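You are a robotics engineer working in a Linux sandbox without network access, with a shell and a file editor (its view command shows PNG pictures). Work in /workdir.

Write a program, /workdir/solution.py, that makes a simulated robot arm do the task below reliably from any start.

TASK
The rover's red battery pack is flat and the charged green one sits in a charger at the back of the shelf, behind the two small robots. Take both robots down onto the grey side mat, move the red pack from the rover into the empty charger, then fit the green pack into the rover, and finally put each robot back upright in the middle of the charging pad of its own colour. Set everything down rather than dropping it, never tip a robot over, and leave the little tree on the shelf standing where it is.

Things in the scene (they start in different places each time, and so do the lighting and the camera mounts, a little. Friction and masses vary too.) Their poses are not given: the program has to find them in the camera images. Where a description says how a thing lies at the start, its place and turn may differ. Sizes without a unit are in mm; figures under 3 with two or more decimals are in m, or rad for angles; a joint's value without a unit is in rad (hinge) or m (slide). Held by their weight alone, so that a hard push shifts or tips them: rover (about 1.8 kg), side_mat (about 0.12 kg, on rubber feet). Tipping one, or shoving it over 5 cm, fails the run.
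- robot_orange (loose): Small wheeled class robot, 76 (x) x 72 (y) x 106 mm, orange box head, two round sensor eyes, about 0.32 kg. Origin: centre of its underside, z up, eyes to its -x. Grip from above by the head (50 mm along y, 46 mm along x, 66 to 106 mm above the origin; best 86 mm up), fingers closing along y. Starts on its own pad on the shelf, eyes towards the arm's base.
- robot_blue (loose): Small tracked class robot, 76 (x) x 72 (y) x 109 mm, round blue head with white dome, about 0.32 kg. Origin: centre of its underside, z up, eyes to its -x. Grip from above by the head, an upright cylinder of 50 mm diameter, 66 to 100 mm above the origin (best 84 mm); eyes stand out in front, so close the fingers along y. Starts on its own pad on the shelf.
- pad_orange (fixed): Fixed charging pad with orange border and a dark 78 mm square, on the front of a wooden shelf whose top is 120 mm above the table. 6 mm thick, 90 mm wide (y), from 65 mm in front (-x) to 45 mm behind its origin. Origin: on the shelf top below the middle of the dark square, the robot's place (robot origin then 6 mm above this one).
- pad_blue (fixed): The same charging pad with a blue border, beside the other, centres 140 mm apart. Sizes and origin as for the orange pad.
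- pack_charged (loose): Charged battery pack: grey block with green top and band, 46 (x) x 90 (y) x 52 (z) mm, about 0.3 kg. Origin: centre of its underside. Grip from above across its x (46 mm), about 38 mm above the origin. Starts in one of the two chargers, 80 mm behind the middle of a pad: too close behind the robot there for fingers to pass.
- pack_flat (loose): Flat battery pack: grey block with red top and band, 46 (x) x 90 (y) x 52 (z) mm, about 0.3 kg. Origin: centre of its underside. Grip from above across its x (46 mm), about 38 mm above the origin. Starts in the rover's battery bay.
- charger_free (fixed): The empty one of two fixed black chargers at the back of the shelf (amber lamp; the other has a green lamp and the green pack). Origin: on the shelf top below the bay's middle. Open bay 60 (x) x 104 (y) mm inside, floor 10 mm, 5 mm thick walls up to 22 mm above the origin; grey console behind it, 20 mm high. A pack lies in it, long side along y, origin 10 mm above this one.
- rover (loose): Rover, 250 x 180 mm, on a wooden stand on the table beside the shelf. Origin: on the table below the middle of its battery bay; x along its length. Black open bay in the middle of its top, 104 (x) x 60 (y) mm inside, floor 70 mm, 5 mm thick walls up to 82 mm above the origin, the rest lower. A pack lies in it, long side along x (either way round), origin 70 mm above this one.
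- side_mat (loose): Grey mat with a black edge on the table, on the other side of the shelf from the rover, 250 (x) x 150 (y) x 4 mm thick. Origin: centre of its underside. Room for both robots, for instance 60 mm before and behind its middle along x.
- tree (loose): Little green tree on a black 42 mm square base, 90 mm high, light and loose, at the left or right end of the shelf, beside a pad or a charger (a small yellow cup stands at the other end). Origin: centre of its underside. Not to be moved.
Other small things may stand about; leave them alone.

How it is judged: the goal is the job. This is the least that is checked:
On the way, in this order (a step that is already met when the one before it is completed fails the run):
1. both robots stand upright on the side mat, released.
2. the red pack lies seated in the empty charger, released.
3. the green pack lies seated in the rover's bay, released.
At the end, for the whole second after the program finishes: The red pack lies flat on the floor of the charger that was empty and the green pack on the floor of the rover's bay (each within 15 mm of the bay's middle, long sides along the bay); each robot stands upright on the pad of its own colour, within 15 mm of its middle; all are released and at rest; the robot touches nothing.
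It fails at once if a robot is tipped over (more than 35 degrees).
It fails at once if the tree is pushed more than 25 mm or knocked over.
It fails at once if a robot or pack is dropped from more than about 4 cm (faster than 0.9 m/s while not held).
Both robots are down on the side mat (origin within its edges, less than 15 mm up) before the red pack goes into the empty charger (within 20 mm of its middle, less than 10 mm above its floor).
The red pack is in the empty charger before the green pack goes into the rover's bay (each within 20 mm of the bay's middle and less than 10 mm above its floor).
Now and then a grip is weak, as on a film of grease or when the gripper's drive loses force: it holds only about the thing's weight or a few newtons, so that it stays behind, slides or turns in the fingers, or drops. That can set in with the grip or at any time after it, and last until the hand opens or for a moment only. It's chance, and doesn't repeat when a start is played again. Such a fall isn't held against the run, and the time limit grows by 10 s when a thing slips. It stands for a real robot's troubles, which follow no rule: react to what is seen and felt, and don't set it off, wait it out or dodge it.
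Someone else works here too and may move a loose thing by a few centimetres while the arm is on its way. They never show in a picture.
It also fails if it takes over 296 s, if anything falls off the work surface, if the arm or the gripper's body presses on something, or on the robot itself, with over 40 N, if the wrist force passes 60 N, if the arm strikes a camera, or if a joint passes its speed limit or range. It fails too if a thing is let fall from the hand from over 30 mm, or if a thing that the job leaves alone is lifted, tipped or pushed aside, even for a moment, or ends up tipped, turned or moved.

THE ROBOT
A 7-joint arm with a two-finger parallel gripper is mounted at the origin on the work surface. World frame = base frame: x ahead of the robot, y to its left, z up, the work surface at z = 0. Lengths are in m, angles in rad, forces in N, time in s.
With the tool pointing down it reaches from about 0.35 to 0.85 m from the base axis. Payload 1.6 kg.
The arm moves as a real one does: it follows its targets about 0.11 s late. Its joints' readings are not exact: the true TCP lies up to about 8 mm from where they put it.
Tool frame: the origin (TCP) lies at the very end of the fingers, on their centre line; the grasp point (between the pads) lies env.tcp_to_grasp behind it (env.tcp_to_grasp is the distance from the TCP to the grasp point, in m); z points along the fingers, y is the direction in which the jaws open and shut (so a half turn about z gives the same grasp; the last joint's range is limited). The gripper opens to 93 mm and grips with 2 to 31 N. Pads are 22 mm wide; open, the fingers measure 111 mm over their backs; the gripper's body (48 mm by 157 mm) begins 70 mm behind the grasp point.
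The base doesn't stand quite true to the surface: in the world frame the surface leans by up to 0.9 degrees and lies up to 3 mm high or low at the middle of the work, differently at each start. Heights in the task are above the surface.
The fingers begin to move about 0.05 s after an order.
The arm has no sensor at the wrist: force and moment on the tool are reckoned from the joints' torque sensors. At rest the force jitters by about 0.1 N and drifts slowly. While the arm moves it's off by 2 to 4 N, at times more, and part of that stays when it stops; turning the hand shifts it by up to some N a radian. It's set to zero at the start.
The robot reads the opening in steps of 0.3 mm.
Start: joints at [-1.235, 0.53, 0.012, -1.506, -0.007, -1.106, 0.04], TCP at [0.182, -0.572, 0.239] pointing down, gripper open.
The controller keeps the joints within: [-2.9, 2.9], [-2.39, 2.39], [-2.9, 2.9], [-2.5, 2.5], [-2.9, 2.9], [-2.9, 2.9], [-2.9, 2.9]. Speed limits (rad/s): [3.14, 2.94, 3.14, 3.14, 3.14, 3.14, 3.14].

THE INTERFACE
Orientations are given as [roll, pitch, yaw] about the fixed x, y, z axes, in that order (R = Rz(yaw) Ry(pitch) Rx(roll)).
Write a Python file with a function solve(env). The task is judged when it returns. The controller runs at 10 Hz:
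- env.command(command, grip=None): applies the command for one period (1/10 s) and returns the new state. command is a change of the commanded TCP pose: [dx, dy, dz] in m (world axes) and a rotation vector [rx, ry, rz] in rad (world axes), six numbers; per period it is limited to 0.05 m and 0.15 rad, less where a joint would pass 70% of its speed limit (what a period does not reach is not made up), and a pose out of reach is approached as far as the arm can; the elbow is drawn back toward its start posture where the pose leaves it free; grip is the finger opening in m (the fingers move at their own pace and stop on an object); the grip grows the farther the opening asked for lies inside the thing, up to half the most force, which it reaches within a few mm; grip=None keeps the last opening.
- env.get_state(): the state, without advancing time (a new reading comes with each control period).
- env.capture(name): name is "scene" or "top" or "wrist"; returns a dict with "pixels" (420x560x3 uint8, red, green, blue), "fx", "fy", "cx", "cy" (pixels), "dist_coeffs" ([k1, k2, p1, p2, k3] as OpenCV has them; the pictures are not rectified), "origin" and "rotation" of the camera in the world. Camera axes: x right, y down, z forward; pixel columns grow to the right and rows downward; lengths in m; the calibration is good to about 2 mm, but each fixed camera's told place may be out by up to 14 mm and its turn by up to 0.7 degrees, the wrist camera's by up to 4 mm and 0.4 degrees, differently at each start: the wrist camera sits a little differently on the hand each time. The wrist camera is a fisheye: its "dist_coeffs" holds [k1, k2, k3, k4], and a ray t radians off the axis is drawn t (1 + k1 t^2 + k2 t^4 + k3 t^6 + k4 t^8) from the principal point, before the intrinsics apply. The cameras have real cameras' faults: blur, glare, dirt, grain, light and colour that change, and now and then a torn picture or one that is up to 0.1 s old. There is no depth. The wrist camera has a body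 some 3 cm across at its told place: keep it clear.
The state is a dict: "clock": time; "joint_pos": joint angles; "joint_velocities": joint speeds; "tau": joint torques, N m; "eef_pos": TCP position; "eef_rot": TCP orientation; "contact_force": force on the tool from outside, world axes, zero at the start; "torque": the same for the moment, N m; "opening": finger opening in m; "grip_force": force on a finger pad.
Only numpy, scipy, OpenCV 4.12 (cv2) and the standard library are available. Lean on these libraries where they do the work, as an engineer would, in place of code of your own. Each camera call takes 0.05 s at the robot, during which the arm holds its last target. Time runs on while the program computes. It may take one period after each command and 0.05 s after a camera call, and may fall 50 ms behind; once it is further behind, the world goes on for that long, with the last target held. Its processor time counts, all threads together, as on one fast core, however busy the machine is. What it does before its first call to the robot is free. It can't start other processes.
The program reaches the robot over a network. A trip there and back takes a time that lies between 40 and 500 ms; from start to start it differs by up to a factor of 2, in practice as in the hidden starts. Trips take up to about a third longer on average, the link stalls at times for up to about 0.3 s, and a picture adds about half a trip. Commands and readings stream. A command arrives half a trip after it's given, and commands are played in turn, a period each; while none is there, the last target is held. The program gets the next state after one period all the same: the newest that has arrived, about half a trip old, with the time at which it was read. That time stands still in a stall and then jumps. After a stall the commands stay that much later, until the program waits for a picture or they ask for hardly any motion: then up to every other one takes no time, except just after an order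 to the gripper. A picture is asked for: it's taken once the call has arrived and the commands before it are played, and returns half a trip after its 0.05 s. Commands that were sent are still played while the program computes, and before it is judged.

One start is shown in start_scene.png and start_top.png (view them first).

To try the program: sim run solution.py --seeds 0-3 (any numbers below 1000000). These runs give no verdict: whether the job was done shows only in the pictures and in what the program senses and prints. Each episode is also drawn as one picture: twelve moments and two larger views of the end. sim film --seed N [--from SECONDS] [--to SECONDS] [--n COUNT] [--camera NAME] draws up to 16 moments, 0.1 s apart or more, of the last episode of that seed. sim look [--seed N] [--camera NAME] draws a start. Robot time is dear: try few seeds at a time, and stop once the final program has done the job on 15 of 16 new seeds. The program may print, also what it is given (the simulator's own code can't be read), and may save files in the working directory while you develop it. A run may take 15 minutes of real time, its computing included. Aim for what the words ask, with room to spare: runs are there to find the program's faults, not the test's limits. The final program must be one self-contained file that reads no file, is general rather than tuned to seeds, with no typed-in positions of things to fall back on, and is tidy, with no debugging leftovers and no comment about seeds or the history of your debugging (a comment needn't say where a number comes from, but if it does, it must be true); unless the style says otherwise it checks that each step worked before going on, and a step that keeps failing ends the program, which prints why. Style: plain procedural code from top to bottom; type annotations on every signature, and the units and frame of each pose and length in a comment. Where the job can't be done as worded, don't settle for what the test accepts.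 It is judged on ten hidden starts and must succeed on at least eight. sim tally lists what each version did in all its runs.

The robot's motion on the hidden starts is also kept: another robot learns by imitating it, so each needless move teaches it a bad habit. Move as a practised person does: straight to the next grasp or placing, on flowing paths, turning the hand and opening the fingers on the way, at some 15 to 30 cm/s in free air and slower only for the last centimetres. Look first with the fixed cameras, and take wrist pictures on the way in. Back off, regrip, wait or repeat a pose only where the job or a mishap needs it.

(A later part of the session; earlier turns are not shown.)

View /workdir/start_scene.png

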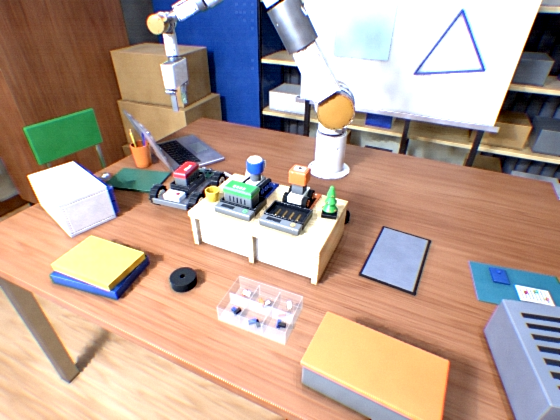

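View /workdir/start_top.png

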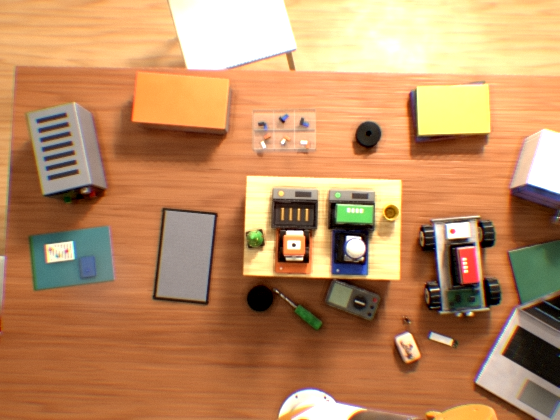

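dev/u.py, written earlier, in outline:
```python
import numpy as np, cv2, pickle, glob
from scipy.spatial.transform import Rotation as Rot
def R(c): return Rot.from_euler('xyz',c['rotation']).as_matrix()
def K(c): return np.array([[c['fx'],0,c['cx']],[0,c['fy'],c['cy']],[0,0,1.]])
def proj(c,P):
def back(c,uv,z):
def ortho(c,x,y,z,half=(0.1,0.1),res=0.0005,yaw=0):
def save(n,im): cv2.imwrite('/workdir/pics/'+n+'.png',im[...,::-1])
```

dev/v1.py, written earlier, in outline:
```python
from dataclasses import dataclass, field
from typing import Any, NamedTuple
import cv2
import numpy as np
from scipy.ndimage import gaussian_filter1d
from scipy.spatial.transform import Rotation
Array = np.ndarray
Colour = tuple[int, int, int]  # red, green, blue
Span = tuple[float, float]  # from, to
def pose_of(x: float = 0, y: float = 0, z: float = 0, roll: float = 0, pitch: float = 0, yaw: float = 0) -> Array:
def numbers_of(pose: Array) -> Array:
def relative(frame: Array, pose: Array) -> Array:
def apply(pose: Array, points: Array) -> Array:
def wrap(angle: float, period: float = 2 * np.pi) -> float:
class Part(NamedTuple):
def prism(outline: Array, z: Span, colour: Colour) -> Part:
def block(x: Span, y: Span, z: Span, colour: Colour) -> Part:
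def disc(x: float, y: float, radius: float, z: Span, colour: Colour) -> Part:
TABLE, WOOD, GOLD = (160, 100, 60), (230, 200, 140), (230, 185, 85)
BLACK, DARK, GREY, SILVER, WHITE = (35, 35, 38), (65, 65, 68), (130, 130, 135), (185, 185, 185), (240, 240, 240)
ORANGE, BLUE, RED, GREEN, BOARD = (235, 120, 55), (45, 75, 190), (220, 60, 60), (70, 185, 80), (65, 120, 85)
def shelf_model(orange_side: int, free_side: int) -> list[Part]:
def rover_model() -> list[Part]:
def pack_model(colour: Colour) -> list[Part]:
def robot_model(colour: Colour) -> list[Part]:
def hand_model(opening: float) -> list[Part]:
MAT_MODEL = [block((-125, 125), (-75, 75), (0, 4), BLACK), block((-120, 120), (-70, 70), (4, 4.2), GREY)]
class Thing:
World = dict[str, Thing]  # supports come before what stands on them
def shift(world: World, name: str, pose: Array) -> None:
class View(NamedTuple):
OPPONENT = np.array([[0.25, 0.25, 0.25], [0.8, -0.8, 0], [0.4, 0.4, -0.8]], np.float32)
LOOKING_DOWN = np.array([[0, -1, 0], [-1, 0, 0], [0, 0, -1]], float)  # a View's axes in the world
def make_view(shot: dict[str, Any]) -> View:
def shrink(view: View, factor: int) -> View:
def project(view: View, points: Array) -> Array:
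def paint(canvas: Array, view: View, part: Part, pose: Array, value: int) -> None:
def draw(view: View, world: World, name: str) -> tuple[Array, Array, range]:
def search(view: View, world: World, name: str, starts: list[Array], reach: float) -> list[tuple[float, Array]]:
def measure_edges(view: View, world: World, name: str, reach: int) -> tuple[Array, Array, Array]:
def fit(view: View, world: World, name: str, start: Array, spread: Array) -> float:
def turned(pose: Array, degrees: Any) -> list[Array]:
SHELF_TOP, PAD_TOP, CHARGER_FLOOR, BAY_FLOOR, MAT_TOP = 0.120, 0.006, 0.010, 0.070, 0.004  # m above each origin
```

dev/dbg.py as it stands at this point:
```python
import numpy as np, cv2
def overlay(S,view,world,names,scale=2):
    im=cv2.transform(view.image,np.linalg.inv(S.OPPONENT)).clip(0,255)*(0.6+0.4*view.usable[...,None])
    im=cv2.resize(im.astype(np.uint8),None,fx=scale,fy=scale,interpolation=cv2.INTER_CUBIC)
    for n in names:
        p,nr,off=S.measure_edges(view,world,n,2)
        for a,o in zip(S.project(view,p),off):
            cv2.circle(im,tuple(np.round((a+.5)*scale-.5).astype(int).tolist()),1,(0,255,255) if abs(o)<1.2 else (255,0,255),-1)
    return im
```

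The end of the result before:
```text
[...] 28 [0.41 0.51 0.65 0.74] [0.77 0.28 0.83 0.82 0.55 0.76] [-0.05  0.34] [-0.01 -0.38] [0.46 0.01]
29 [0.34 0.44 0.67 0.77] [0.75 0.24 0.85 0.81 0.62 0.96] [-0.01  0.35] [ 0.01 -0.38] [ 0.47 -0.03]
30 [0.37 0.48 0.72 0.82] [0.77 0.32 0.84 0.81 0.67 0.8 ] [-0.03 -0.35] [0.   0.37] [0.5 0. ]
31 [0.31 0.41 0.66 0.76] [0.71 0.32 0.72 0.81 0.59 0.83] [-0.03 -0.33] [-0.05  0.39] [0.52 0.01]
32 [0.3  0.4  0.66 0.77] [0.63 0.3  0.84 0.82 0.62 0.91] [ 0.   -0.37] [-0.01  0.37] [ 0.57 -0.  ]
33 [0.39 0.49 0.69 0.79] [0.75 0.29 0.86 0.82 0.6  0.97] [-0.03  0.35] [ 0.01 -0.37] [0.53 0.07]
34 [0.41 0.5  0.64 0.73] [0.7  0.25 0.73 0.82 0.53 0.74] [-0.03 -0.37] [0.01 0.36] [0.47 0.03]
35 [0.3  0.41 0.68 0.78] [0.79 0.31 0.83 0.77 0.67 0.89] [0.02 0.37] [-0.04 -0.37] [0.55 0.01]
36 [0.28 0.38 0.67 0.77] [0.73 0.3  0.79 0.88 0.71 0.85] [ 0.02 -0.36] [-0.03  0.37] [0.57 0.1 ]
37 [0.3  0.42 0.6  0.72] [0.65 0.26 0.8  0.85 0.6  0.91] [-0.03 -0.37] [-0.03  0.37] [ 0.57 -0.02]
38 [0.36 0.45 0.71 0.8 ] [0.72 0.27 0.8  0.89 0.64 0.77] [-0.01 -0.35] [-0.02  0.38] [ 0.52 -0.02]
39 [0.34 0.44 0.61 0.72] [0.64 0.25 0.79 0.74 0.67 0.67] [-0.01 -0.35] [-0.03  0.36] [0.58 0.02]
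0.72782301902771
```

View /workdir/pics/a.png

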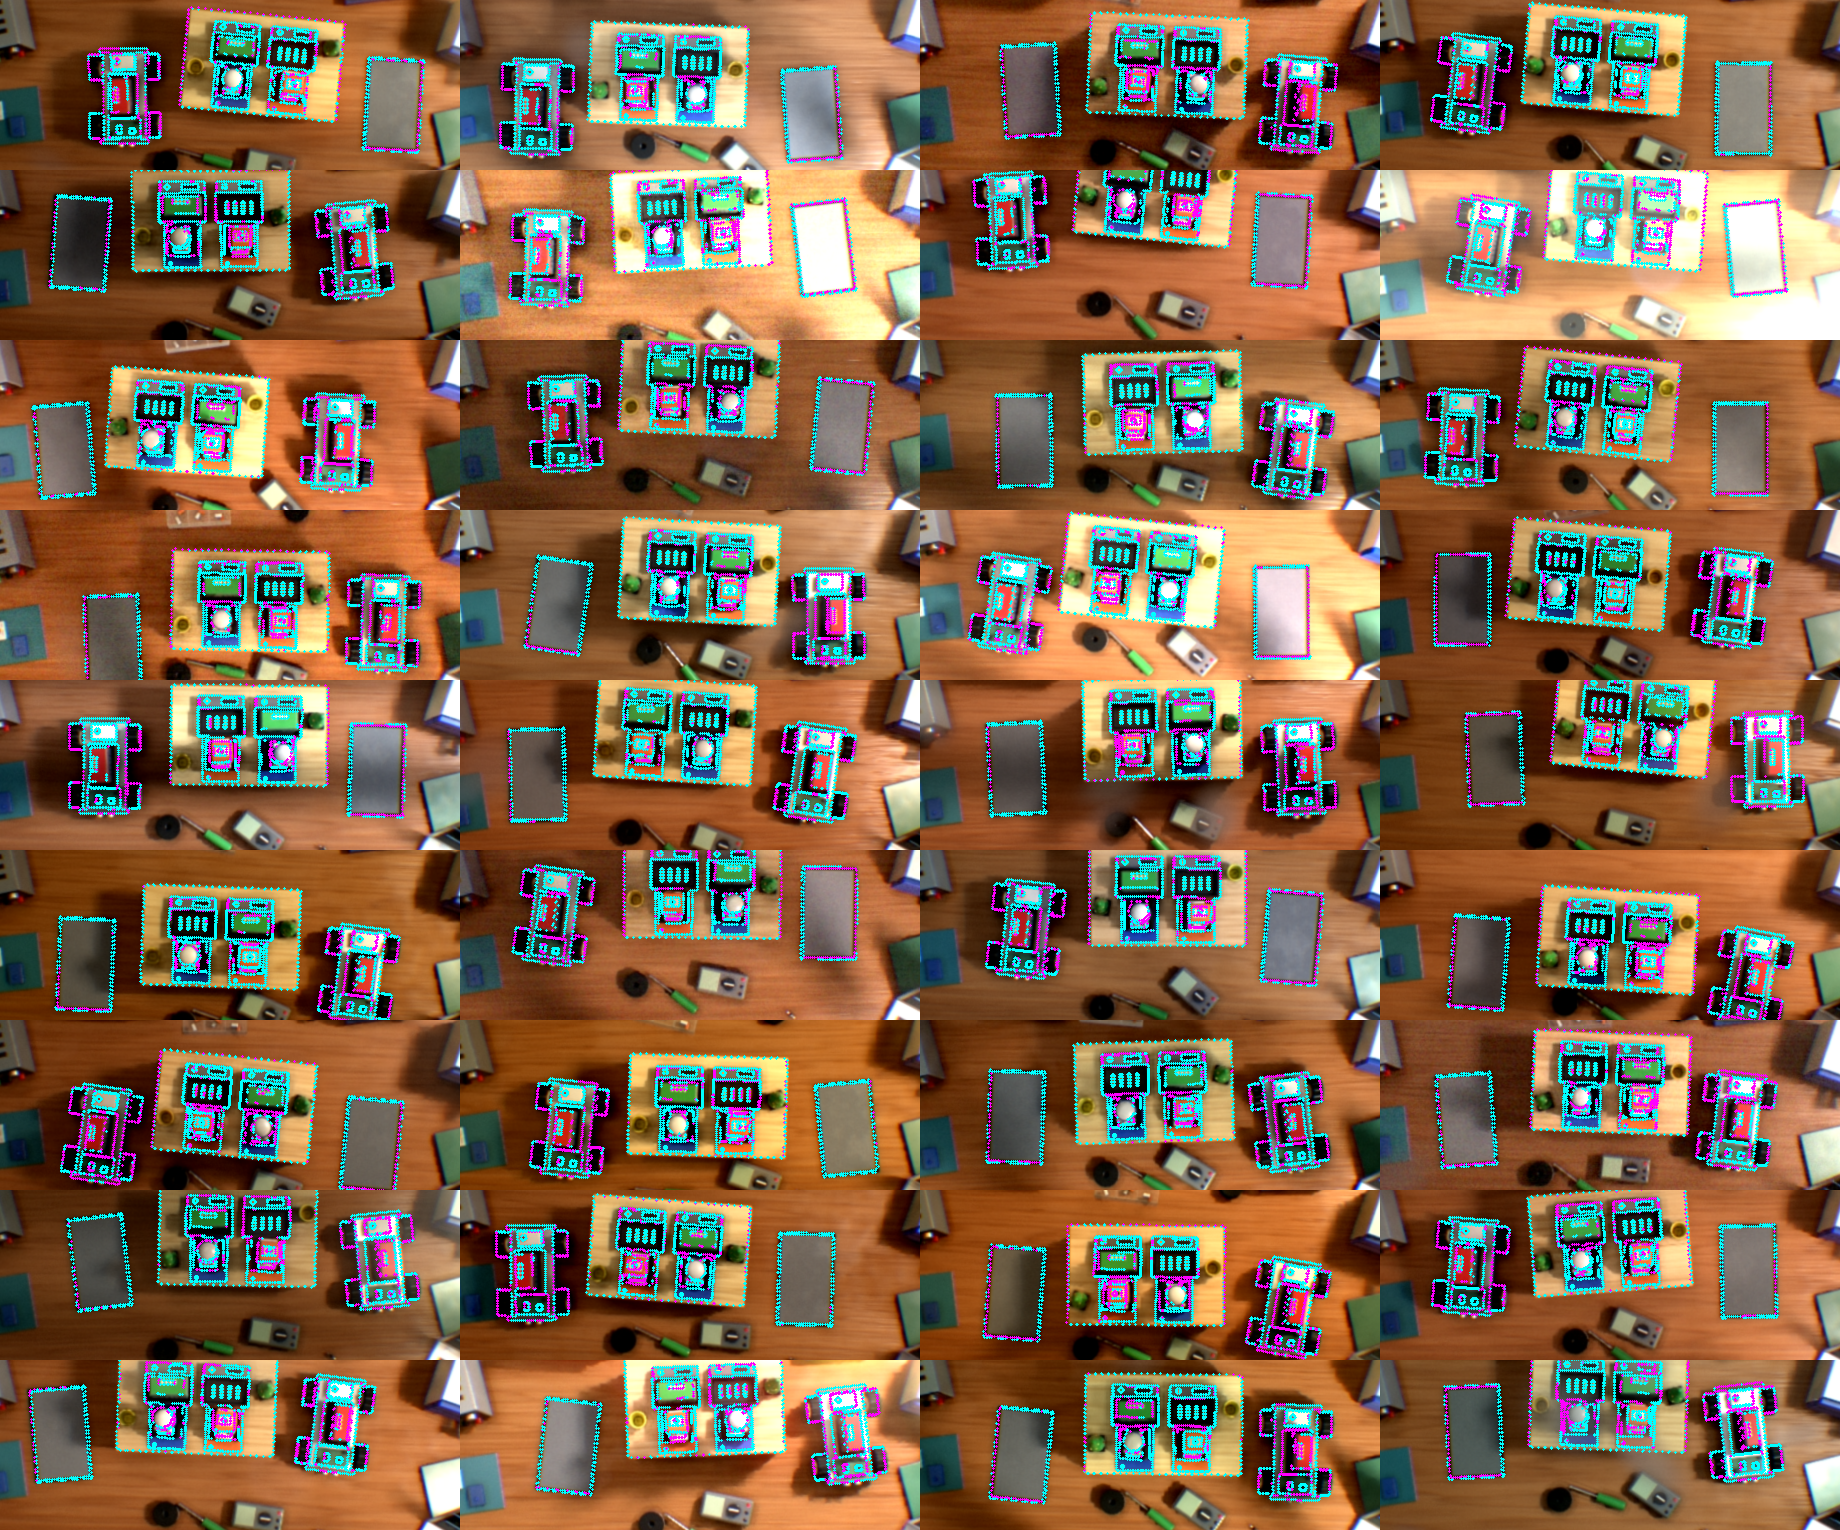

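```bash
cd /workdir/dev; cat > t2.py <<'E'
from u import *
import v1 as S, time
from dbg import *
np.set_printoptions(suppress=True,linewidth=200)
shots,log=pickle.load(open('../data/p1.pkl','rb'))
w,o,f,q=S.survey(S.make_view(shots[1][2]))
def N(p): n=S.numbers_of(p);return np.round(np.r_[n[:3]*1000,np.degrees(n[3:])],1)
ims=[]
for tag,n,c,s,cur in shots[3:]:
    t=time.time();v=S.make_view(c)
    H=S.pose_of(*s['eef_pos'],*s['eef_rot'])@S.pose_of(roll=np.pi)
    for p in S.hand_model(s['opening']): S.paint(v.usable,v,p,H,0)
    sup='mat' if tag=='mat' else 'rover' if tag.startswith('red') else 'shelf'
    cv=S.shrink(v,3);t1=time.time()
    sc,p=S.search(cv,w,sup,[w[sup].pose],.06)[0];t2=time.time()
    q=S.fit(v,w,sup,p,S.LEANING);t3=time.time()
    print(tag,sup,round(sc,2),round(q,2),N(w[sup].pose),np.round([t1-t,t2-t1,t3-t2],3))
    names=[k for k in w if w[k].support==sup]
    for k in names:
        t=time.time();sc,p=S.search(S.shrink(v,2),w,k,S.turned(w[k].pose,[-8,0,8]),.04)[0]
        q=S.fit(v,w,k,p,S.STANDING)
        print('      ',k,round(sc,2),round(q,2),N(S.relative(w[sup].pose,w[k].pose)),round(time.time()-t,3))
    ims.append(overlay(S,v,w,[sup]+names,2)[260:1060,260:1060])
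save('a',np.vstack([np.hstack([ims[1],ims[4]]),np.hstack([ims[6],ims[9]])]))
save('b',np.vstack([np.hstack([ims[0],ims[2]]),np.hstack([ims[10],ims[12]])]))
E
python3 t2.py
```

View /workdir/pics/a.png

View /workdir/pics/b.png

```text
[0.33 0.44 0.66 0.78] [0.78 0.25 0.77 0.81 0.63 0.89] [-0.07  0.37] [ 0.02 -0.35] [ 0.56 -0.06]
mat mat 0.8 0.8 [ 534.5 -406.6   -3.8    0.1   -0.1   -2.1] [0.026 0.008 0.01 ]
orange shelf 0.77 0.81 [548.1 -61.5 121.    0.5   0.7  -5.3] [0.018 0.013 0.017]
       green pack 0.83 0.98 [ 81.4  69.4  10.9   0.    0.  -89.9] 0.033
       orange robot 0.91 0.64 [ -1.3 -66.7   6.2   0.    0.    1.7] 0.036
       blue robot 0.83 0.56 [ 0.  71.7  5.2  0.   0.  -5.9] 0.037
orange2 shelf 0.82 0.79 [548.3 -61.8 120.6   0.5   0.8  -5.3] [0.018 0.014 0.015]
       green pack 0.81 0.83 [ 80.8  69.1  11.9   0.    0.  -89.9] 0.033
       orange robot 0.9 0.75 [ -1.3 -66.8   6.4   0.   -0.    1.6] 0.034
       blue robot 0.83 0.6 [-0.3 72.2  4.1  0.   0.  -3.7] 0.041
blue2 shelf 0.7 0.75 [547.6 -63.2 120.2   0.2   0.8  -5.4] [0.017 0.014 0.018]
       green pack 0.8 0.86 [ 80.7  69.8  12.7   0.    0.  -90. ] 0.034
       orange robot 0.66 0.5 [ -1.  -67.3   6.2   0.   -0.    1.4] 0.041
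       blue robot 0.82 0.88 [-0.3 70.8  3.5  0.   0.  -1.4] 0.037
blue shelf 0.71 0.73 [547.5 -62.6 121.5   0.2   1.2  -5.3] [0.019 0.015 0.018]
       green pack 0.77 0.99 [ 81.   69.8  12.8   0.    0.  -90.1] 0.032
       orange robot 0.75 0.5 [ -1.6 -66.3   6.3   0.   -0.    0.8] 0.045
       blue robot 0.84 0.83 [-1.1 70.9  2.9  0.   0.  -2. ] 0.04
green+ shelf 0.7 0.7 [549.1 -64.6 123.7  -0.9   1.2  -5.2] [0.02  0.012 0.013]
       green pack 0.74 0.89 [ 81.5  70.2  12.9   0.    0.  -90. ] 0.033
       orange robot 0.7 0.0 [ -26.6 -109.3    5.1    0.    -0.     0.8] 0.026
       blue robot 0.79 0.59 [-1.1 68.   2.4  0.   0.   4.5] 0.042
free+ shelf 0.65 0.68 [549.5 -63.6 122.   -0.3   1.3  -5.2] [0.019 0.015 0.016]
       green pack 0.78 0.91 [ 81.6  69.3  13.    0.    0.  -90.1] 0.033
       orange robot 0.63 0.17 [  1.3 -85.6   5.8   0.   -0.    7.6] 0.043
       blue robot 0.86 0.84 [-1.4 71.6  1.8  0.   0.  -2.8] 0.045
free- shelf 0.71 0.74 [550.4 -59.9 122.3   0.4   0.8  -5.3] [0.018 0.014 0.015]
       green pack 0.8 0.89 [ 80.9  66.2  13.1   0.    0.  -89.8] 0.033
       orange robot 0.77 0.58 [ -1.8 -66.2   5.8   0.   -0.    2. ] 0.043
       blue robot 0.85 0.72 [-0.5 73.8  1.7  0.   0.   6.8] 0.034
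green- shelf 0.77 0.75 [549.8 -60.7 121.7   0.1   0.6  -5.2] [0.017 0.014 0.017]
       green pack 0.77 0.9 [ 81.2  69.6  12.9   0.    0.  -90.1] 0.032
       orange robot 0.86 0.55 [ -2.  -66.5   5.7  -0.   -0.    1. ] 0.039
       blue robot 0.87 0.8 [-1.6 72.9  1.3  0.   0.  -3.8] 0.035
red rover 0.84 0.57 [511.8 311.5   2.6   0.3   0.    0.4] [0.017 0.01  0.013]
       red pack 0.85 0.83 [ 2.7 -2.2 71.3  0.   0.  -1.1] 0.035
red2 rover 0.86 0.52 [510.9 310.7   2.1   0.2  -0.    0.3] [0.017 0.011 0.011]
       red pack 0.83 0.93 [ 3.7 -2.1 72.   0.   0.  -1.2] 0.038
red3 rover 0.86 0.65 [512.  309.2   1.8  -0.6   0.3   0.5] [0.017 0.011 0.012]
       red pack 0.83 0.89 [ 3.7 -2.6 72.7  0.   0.  -1.3] 0.037
red3c rover 0.85 0.63 [512.  308.9   1.5  -0.8   0.6   0.4] [0.016 0.01  0.011]
       red pack 0.85 0.89 [ 3.3 -2.9 73.   0.   0.  -1.2] 0.034
```

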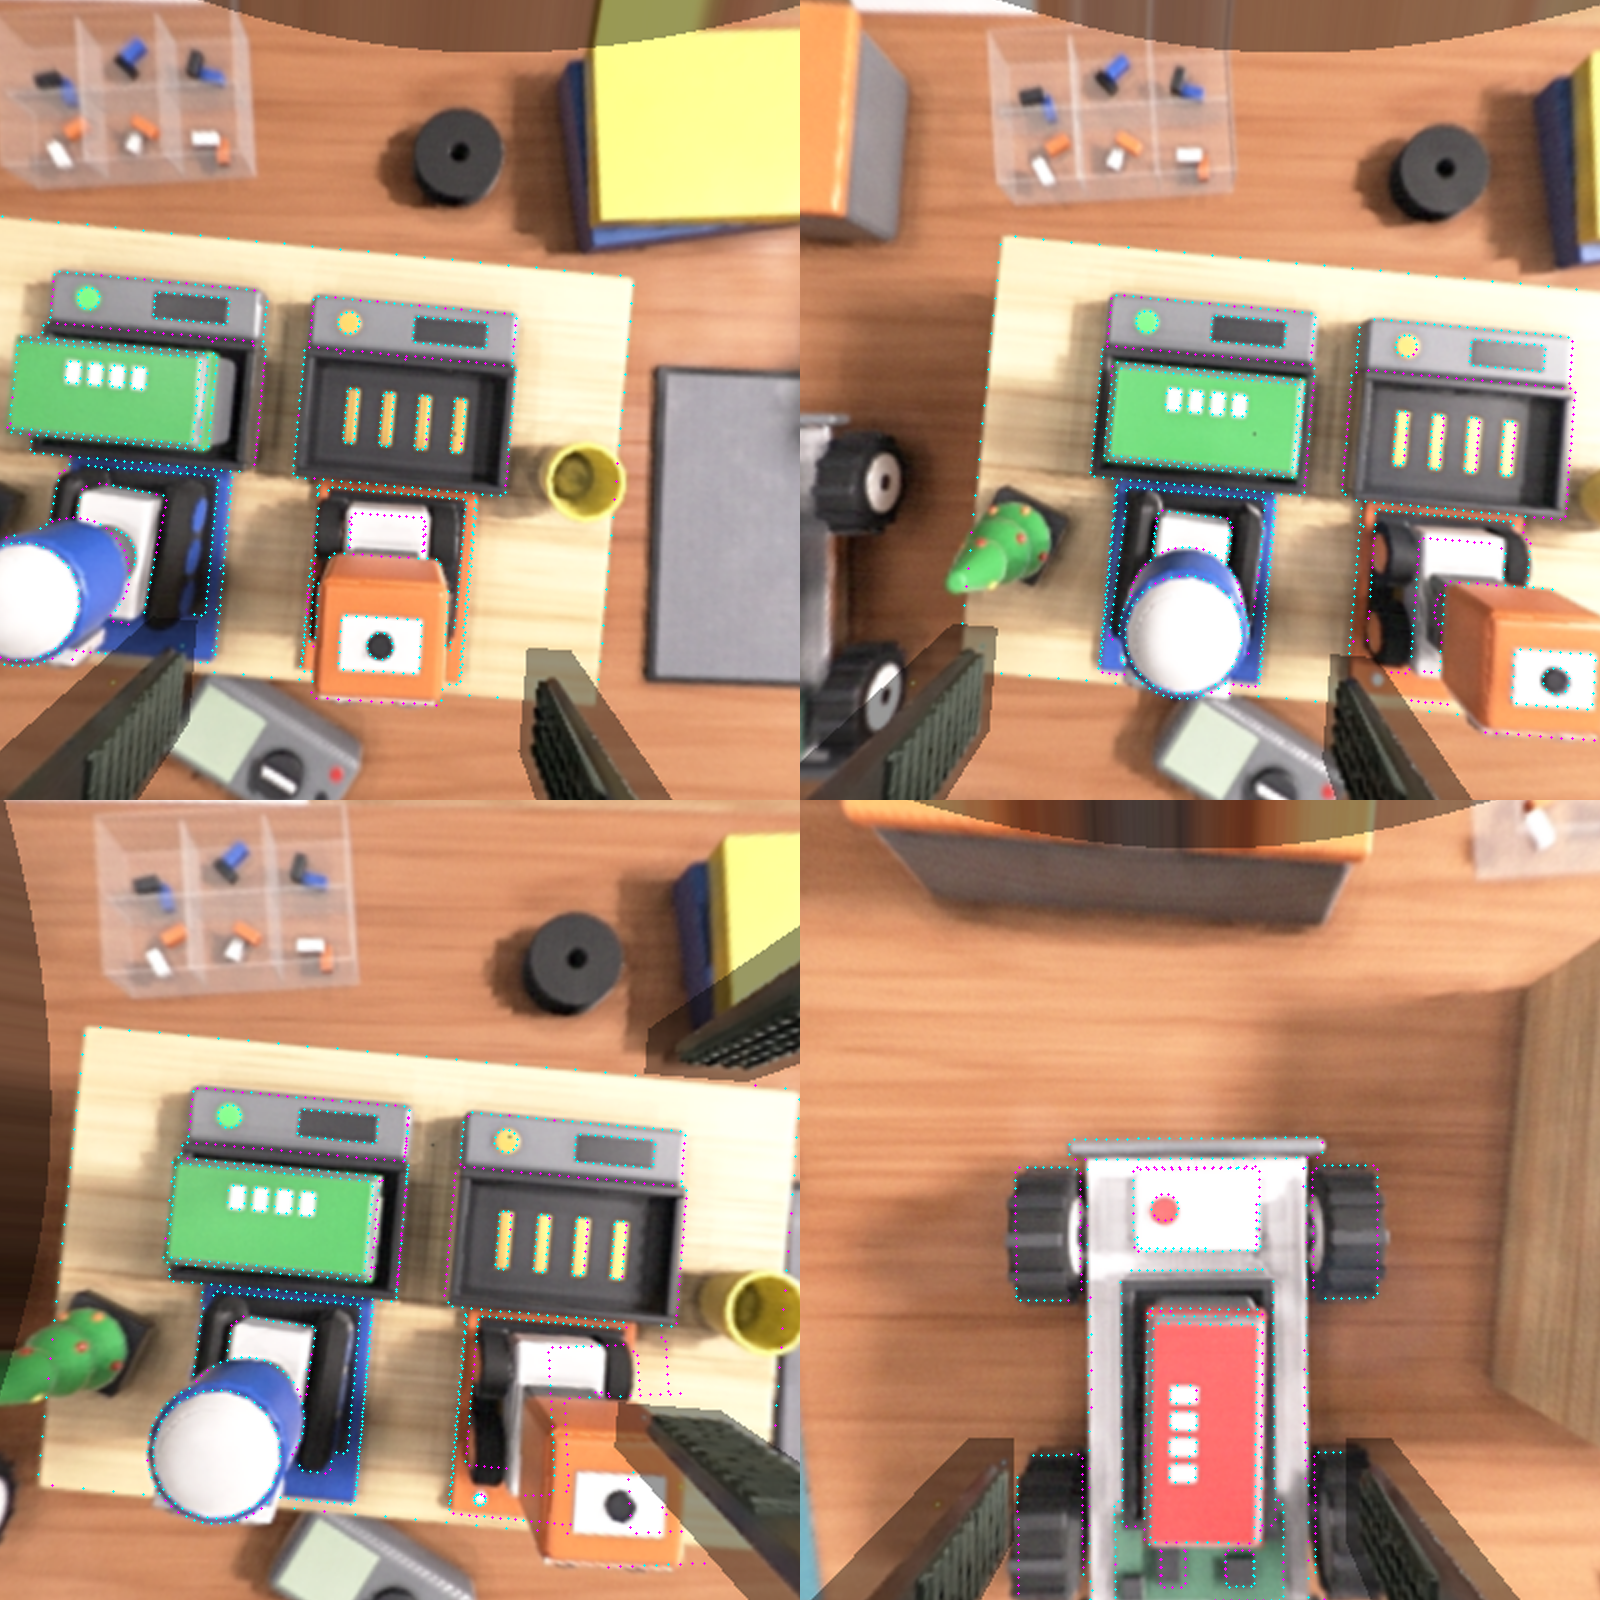

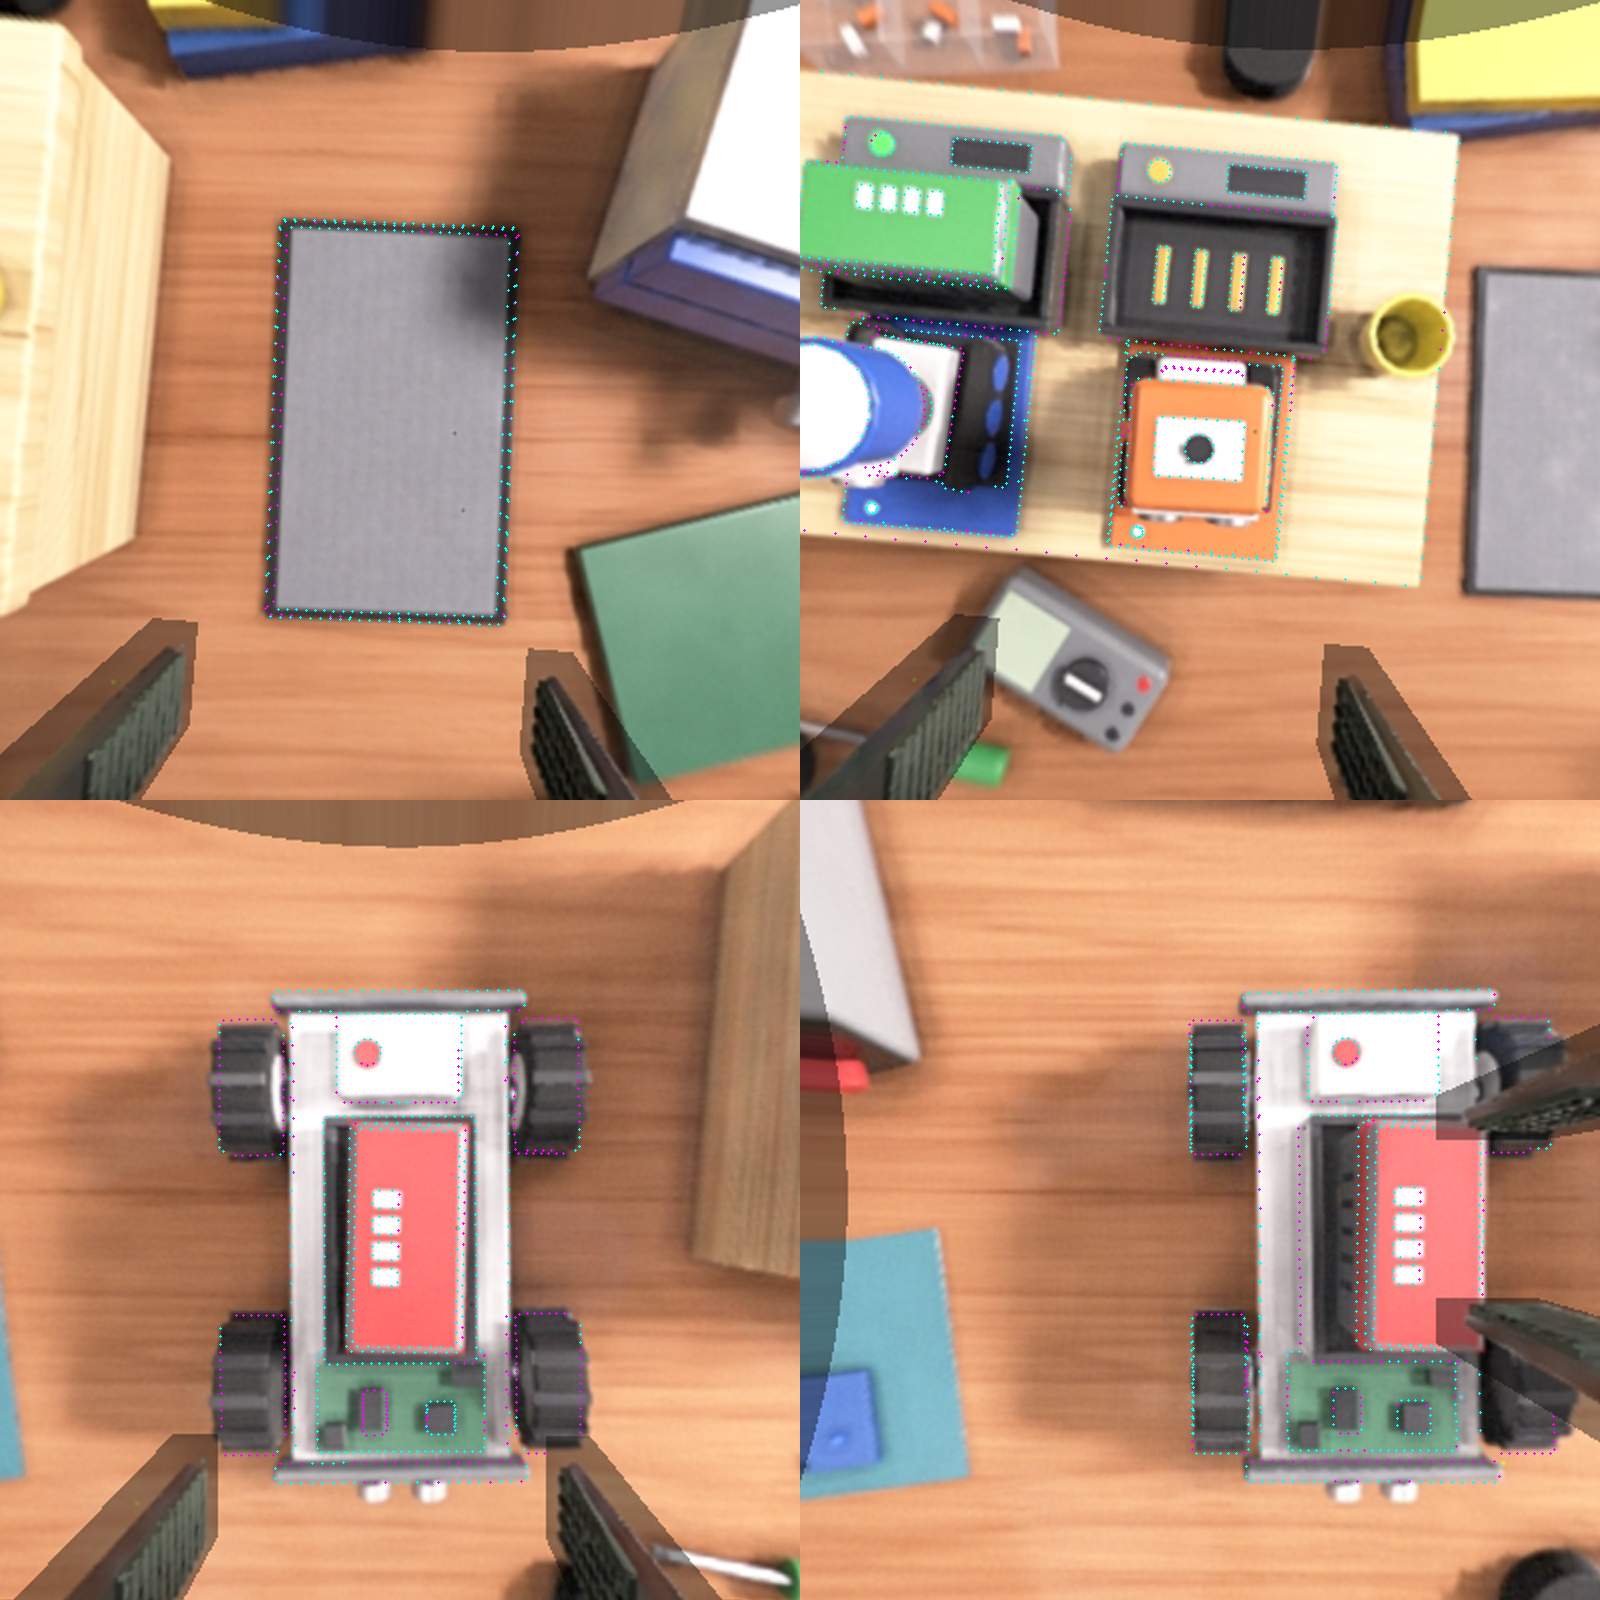

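```bash
cd /workdir/dev; sed -i '/print(/d' survey.py; cat > task.py <<'E'


# ---------------------------------------------------------------- moving the arm

PERIOD = 0.1  # s
FREE_SPEED, ACCELERATION = 0.29, 0.8  # m/s, m/s^2
PATH_SCALE = np.array([1, 1, 1, 0.2, 0.2, 0.2])  # m of path per m of travel and per rad of turn
OPEN = 0.080  # m between the pads when going round a thing
TOOL_TO_HAND = pose_of(roll=np.pi)


class Failure(Exception):
    """A step that keeps failing; the message says why."""


@dataclass
class Arm:
    """The link to the robot and what was last sent and read over it."""
    env: Any
    state: dict[str, Any]
    target: Array  # commanded hand pose as numbers_of() gives it, world frame
    camera: Array = field(default_factory=lambda: np.eye(4))  # wrist camera's pose, hand frame


def hand_pose(state: dict[str, Any]) -> Array:
    """The hand's world pose according to a reading."""
    return pose_of(*state["eef_pos"], *state["eef_rot"]) @ TOOL_TO_HAND


def step(arm: Arm, target: Array, grip: float | None = None) -> None:
    """Command a hand pose (six numbers, world frame) and an opening (m) for one period."""
    turn = Rotation.from_euler("xyz", target[3:]) * Rotation.from_euler("xyz", arm.target[3:]).inv()
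    arm.state = arm.env.command([*(target - arm.target)[:3], *turn.as_rotvec()], grip)
    arm.target = target


def trajectory(corners: list[Array], rounding: float, end_speed: float = FREE_SPEED, creep: float = 0.0) -> Array:
    """One hand pose per period along a path through `corners` (six numbers each, world frame).

    Corners are rounded over about `rounding` (m); the last `creep` (m) go at `end_speed` (m/s).
    """
    points = np.array(corners) * PATH_SCALE
    along = np.r_[0, np.cumsum(np.linalg.norm(np.diff(points, axis=0), axis=1) + 1e-6)]
    grid = np.linspace(0, along[-1], int(along[-1] / 0.001) + 4)
    path = np.stack([np.interp(grid, along, column) for column in points.T], axis=1)
    padded = np.pad(path, ((len(path), len(path)), (0, 0)), "reflect", reflect_type="odd")
    path = gaussian_filter1d(padded, min(rounding / grid[1], len(path) / 5), axis=0)[len(path):-len(path)]
    along = np.r_[0, np.cumsum(np.linalg.norm(np.diff(path, axis=0), axis=1) + 1e-9)]
    bend = np.linalg.norm(np.gradient(np.gradient(path, along, axis=0), along, axis=0), axis=1)  # 1/m
    limit = np.minimum(FREE_SPEED, np.sqrt(1.5 * ACCELERATION / (bend + 1e-6)))
    limit[along > along[-1] - creep] = end_speed
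    limit[[0, -1]] = 0
    speed = np.sqrt(np.min(limit ** 2 + 2 * ACCELERATION * np.abs(along[:, None] - along), axis=1))
    clock = np.r_[0, np.cumsum(2 * np.diff(along) / (speed[1:] + speed[:-1]))]
    ticks = PERIOD * np.arange(np.ceil(clock[-1] / PERIOD) + 1)
    reached = np.mean([np.interp(ticks + lead, clock, along) for lead in (0, PERIOD / 2, PERIOD)], axis=0)
    return np.stack([np.interp(reached, along, column) for column in path.T], axis=1) / PATH_SCALE


def obstacles(world: World, ignore: str) -> list[tuple[Array, Span, Span, float]]:
    """Upright boxes to keep out of: world pose, spans of x and y, and top (m, in that pose's frame)."""
    shelf = world["shelf"].pose
    boxes = [(shelf, (-0.03, 0.11), span, 0.090) for span in ((0.135, 0.195), (-0.195, -0.135))]  # tree or cup
    for name, thing in world.items():
        if name != ignore:
            corners = np.vstack([part.corners for part in thing.parts])
            low, high = corners.min(axis=0), corners.max(axis=0)
            boxes.append((thing.pose, (low[0], high[0]), (low[1], high[1]), high[2]))
    return boxes


def route(world: World, start: Array, end: Array, load: str = "", hang: float = 0.0) -> list[Array]:
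    """Corners of the lowest arch from one hand pose to another (six numbers, world frame) that clears everything.

    `load` names the thing in the hand, which reaches `hang` (m) below the TCP.
    """
    share = np.linspace(0, 1, 60)
    line = start + share[:, None] * (end - start)
    need = np.full(len(line), 0.05)  # m, world z; clears the small things on the table
    for pose, x, y, top in obstacles(world, load):
        local = apply(np.linalg.inv(pose), line[:, :3])
        gap = np.hypot(local[:, 0] - np.clip(local[:, 0], *x), local[:, 1] - np.clip(local[:, 1], *y))
        need = np.where(gap < 0.062, np.maximum(need, pose[2, 3] + top), need)
    line[:, 2] = np.maximum(line[:, 2], need + hang + 0.022)
    arch = [0]
    while arch[-1] < len(line) - 1:
        here = arch[-1]
        slope = (line[here + 1:, 2] - line[here, 2]) / (share[here + 1:] - share[here])
        arch.append(here + 1 + int(np.argmax(slope)))
    return [start, *line[arch], end]


def reachable(arm: Arm, pose: Array, period: float) -> Array:
    """Six numbers for a hand pose (world frame), turned by the multiple of `period` (rad) that suits the last joint."""
    target = numbers_of(pose)
    bearing = np.arctan2(target[1], target[0])
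    twist_now = arm.target[5] - np.arctan2(arm.target[1], arm.target[0])
    options = [k for k in (-2, -1, 0, 1, 2) if abs(target[5] + k * period - bearing) < 2.6] or [0]
    turn = period * min(options, key=lambda k: abs(target[5] + k * period - bearing - twist_now))
    result = numbers_of(pose @ pose_of(yaw=turn))
    result[5] = target[5] + turn
    return result


def raised(target: Array, height: float) -> Array:
    """A hand pose (six numbers, world frame), `height` (m) higher."""
    return target + np.array([0, 0, height, 0, 0, 0])


def holding(arm: Arm) -> bool:
    """Whether there is something between the pads."""
    return arm.state["opening"] > 0.042


def follow(arm: Arm, poses: Array, grip: float | None = None, loaded: bool = False) -> bool:
    """Play a trajectory; with `loaded`, stop and return False when the load is lost."""
    for target in poses:
        step(arm, target, grip)
        if loaded and not holding(arm):
            return False
    return True


def wrist_view(arm: Arm) -> tuple[View, Array]:
    """Take a wrist picture; returns it and the hand's world pose at that moment."""
    for _ in range(2):  # the arm lags its targets, and a picture may be a period old
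        step(arm, arm.target)
    shot = arm.env.capture("wrist")
    arm.state = arm.env.get_state()
    hand = pose_of(*shot["origin"], *shot["rotation"]) @ np.linalg.inv(arm.camera)
    view = make_view(shot)
    for part in hand_model(arm.state["opening"]):
        paint(view.usable, view, part, hand, 0)
    return view, hand


# ---------------------------------------------------------------- the job

def N(p):
    n=numbers_of(p);return np.round(np.r_[n[:3]*1000,np.degrees(n[3:])],1).tolist()


def locate_support(view, world, name):
    score, start = search(shrink(view, 3), world, name, turned(world[name].pose, [0] if name == "shelf" else [0,-8,8,-16,16]), 0.06)[0]
    q = fit(view, world, name, start, LEANING)
    print('   sup', name, round(score,2), round(q,2), N(world[name].pose))


def transfer(arm, world, name, support, place):
    thing = world[name]
    is_pack = name.endswith("pack")
    top = 0.052 if is_pack else 0.107
    hang = (0.038 if is_pack else 0.085) - arm.env.tcp_to_grasp
    period = np.pi if is_pack else 2*np.pi
    def grasp():
        n = numbers_of(thing.pose @ pose_of(z=hang)); n[3:5] = 0
        return reachable(arm, pose_of(*n), period)
    print(name, round(arm.state['clock'],1))
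    hover = raised(grasp(), top - hang + 0.030)
    follow(arm, trajectory(route(world, arm.target, hover), 0.018), OPEN)
    view, hand = wrist_view(arm)
    locate_support(view, world, thing.support)
    score, start = search(shrink(view, 2), world, name, turned(thing.pose, [0, -10, 10] + ([180] if is_pack else [])), 0.055)[0]
    q = fit(view, world, name, start, STANDING)
    print('   thing', round(score,2), round(q,2), N(relative(world[thing.support].pose, thing.pose)))
    g = grasp()
    follow(arm, trajectory([arm.target, raised(g, top - hang + 0.012), g], 0.006, 0.06, 0.012))
    for i in range(25):
        step(arm, arm.target, 0.030)
        if arm.state['grip_force'] > 8: break
    print('   grip', i, arm.state['opening'], arm.state['grip_force'])
    held = relative(pose_of(*g), thing.pose); held[1, 3] = 0
    held = pose_of(held[0,3], 0, held[2,3], yaw=numbers_of(held)[5])
    thing.support = "hand"
    def goal():
        n = numbers_of(world[support].pose @ place @ np.linalg.inv(held)); n[3:5] = 0
        return reachable(arm, pose_of(*n), period)
    if not follow(arm, trajectory(route(world, arm.target, raised(goal(), 0.036), name, hang), 0.018), loaded=True):
        raise Failure('lost')
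    view, hand = wrist_view(arm)
    world[name] = world.pop(name)
    q = fit(view, world, name, hand @ held, np.array([.005,.005,.005,.005,.02,.03]))
    held = relative(hand, thing.pose)
    print('   held', round(q,2), N(held))
    locate_support(view, world, support)
    g = goal()
    f0 = arm.state['contact_force'][2]
    follow(arm, trajectory([arm.target, raised(g, 0.022), raised(g, -0.002)], 0.004, 0.02, 0.007))
    for i in range(9):
        step(arm, arm.target)
    for k in range(4):
        print('   touch', round(1000*(arm.state['eef_pos'][2]-g[2]),1), round(1000*(arm.target[2]-g[2]),1), np.round(arm.state['contact_force'][2]-f0,1))
        if arm.state['contact_force'][2]-f0 > 5: break
        for i in range(8): step(arm, raised(arm.target, -0.001*(i<2)))
    thing.pose = pose_of(*g) @ held
    thing.support = support
    for i in range(3): step(arm, arm.target, OPEN)


def solve(env: Any) -> None:
    state = env.get_state()
    arm = Arm(env, state, numbers_of(hand_pose(state)))
    shot = env.capture("wrist")
    arm.camera = relative(hand_pose(state), pose_of(*shot["origin"], *shot["rotation"]))
    world, orange_side, free_side, score = survey(make_view(env.capture("top")))
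    mat_side = np.sign(relative(world["shelf"].pose, world["mat"].pose)[1, 3])
    near, far = ("orange robot", "blue robot") if orange_side == mat_side else ("blue robot", "orange robot")
    transfer(arm, world, near, "mat", pose_of(0.06, 0, MAT_TOP))
    transfer(arm, world, far, "mat", pose_of(-0.06, 0, MAT_TOP))
    transfer(arm, world, "red pack", "shelf", charger_place(free_side))
    transfer(arm, world, "green pack", "rover", pose_of(z=BAY_FLOOR))
    transfer(arm, world, far, "shelf", pad_place(-mat_side))
    transfer(arm, world, near, "shelf", pad_place(mat_side))
    follow(arm, trajectory([arm.target, raised(arm.target, 0.08)], 0.01))
    wrist_view(arm)
E
cat > rec.py <<'E'
import pickle, time, traceback, importlib.util, sys, numpy as np
class Rec:
    def __init__(s,env): s.env=env; s.log=[]; s.tcp_to_grasp=env.tcp_to_grasp
    def command(s,c,grip=None):
        st=s.env.command(c,grip); s.log.append(('cmd',list(c),grip,st)); return st
    def get_state(s):
        st=s.env.get_state(); s.log.append(('state',st)); return st
    def capture(s,n):
        c=s.env.capture(n); s.log.append(('cap',n,c)); return c
spec=importlib.util.spec_from_file_location('sol','/workdir/solution.py');m=importlib.util.module_from_spec(spec);sys.modules['sol']=m;spec.loader.exec_module(m)
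def solve(env):
    r=Rec(env)
    try: m.solve(r)
    except Exception: traceback.print_exc(file=sys.stdout)
    finally:
        n='/workdir/data/run_%d.pkl'%(time.time()*1000%1e9); print(n); pickle.dump(r.log,open(n,'wb'))
E
cat vision.py survey.py task.py > ../solution.py; cd ..; time sim run dev/rec.py --seeds 0
```

```text
seed 0: ran (73.04 s, 1.63 s of it while the program computed)
  peaks (forces smoothed over 0.04 s; joint_speed as a share of its limit): {'wrist_N': 31.19, 'joint_speed': 0.2}
  printed:
    orange robot 0.0
       sup shelf 0.78 0.77 [548.2, -61.4, 120.7, 0.5, 0.6, -5.3]
       thing 0.88 0.55 [-1.1, -66.8, 6.2, 0.0, 0.0, 2.4]
       grip 8 0.050019999999999995 15.450986623764038
       held 0.52 [-0.2, -0.6, -71.3, 0.2, 1.4, -0.2]
       sup mat 0.31 0.91 [534.6, -407.4, -4.0, -0.0, 0.0, -2.2]
       touch 3.8 -2.0 30.8
    blue robot 13.2
       sup shelf 0.71 0.74 [547.7, -62.7, 119.8, 0.5, 0.3, -5.2]
       thing 0.79 0.82 [-0.1, 71.3, 4.3, -0.0, 0.0, -2.6]
       grip 7 0.049714999999999995 15.464904606342316
       held 0.65 [-0.7, -0.2, -74.9, 0.3, -0.1, 0.7]
       sup mat 0.62 0.75 [534.8, -407.7, -4.2, 0.1, 0.1, -2.3]
       touch -1.4 -2.0 9.6
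    red pack 24.1
       sup rover 0.81 0.59 [511.8, 311.6, 2.6, 0.5, 0.1, 0.4]
       thing 0.89 0.89 [2.7, -2.1, 71.9, 0.0, 0.0, -1.2]
       grip 7 0.046055 15.496157705783844
       held 0.87 [1.7, -0.9, -26.0, 0.0, -1.0, -0.0]
       sup shelf 0.49 0.8 [550.4, -59.7, 120.1, -0.1, 0.1, -5.3]
       touch 1.4 -2.0 22.2
    green pack 36.6
       sup shelf 0.83 0.76 [549.8, -60.3, 120.6, 0.3, -0.4, -5.2]
       thing 0.85 0.95 [82.1, 69.5, 11.0, -0.0, 0.0, -90.0]
       grip 6 0.046055 16.703040897846222
       held 0.87 [1.1, -0.9, -25.8, 0.0, -0.8, -0.1]
       sup rover 0.65 0.57 [511.3, 311.3, 2.4, 0.4, 0.1, 0.6]
       touch 2.5 -2.0 34.0
    blue robot 46.4
       sup mat 0.77 0.8 [534.5, -407.6, -4.1, 0.5, -0.0, -2.2]
       thing 0.79 0.66 [-58.2, 1.0, 3.1, 0.2, -0.2, -1.6]
       grip 8 0.049714999999999995 15.455862879753113
       held 0.74 [-0.6, -0.1, -73.3, 0.4, -0.1, 1.7]
       sup shelf 0.62 0.72 [547.6, -62.9, 119.9, 0.4, -0.1, -5.1]
       touch -2.1 -2.0 3.3
       touch -2.2 -4.0 15.6
    orange robot 59.1
       sup mat 0.79 0.84 [534.7, -407.1, -2.4, 0.4, -0.1, -2.2]
       thing 0.86 0.6 [56.5, 1.3, 3.9, 0.3, 1.3, 1.1]
       grip 6 0.050019999999999995 15.36408931016922
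       held 0.49 [2.8, -0.8, -70.4, 0.2, -0.2, 0.3]
       sup shelf 0.72 0.8 [548.3, -61.2, 120.8, 0.4, 0.6, -5.3]
       touch 2.9 -2.0 27.3
    /workdir/data/run_220944646.pkl
seed 0 drawn, picture: /workdir/pics/film_3_0.png
1 run

real	1m17.720s
user	0m0.033s
sys	0m0.004s
```

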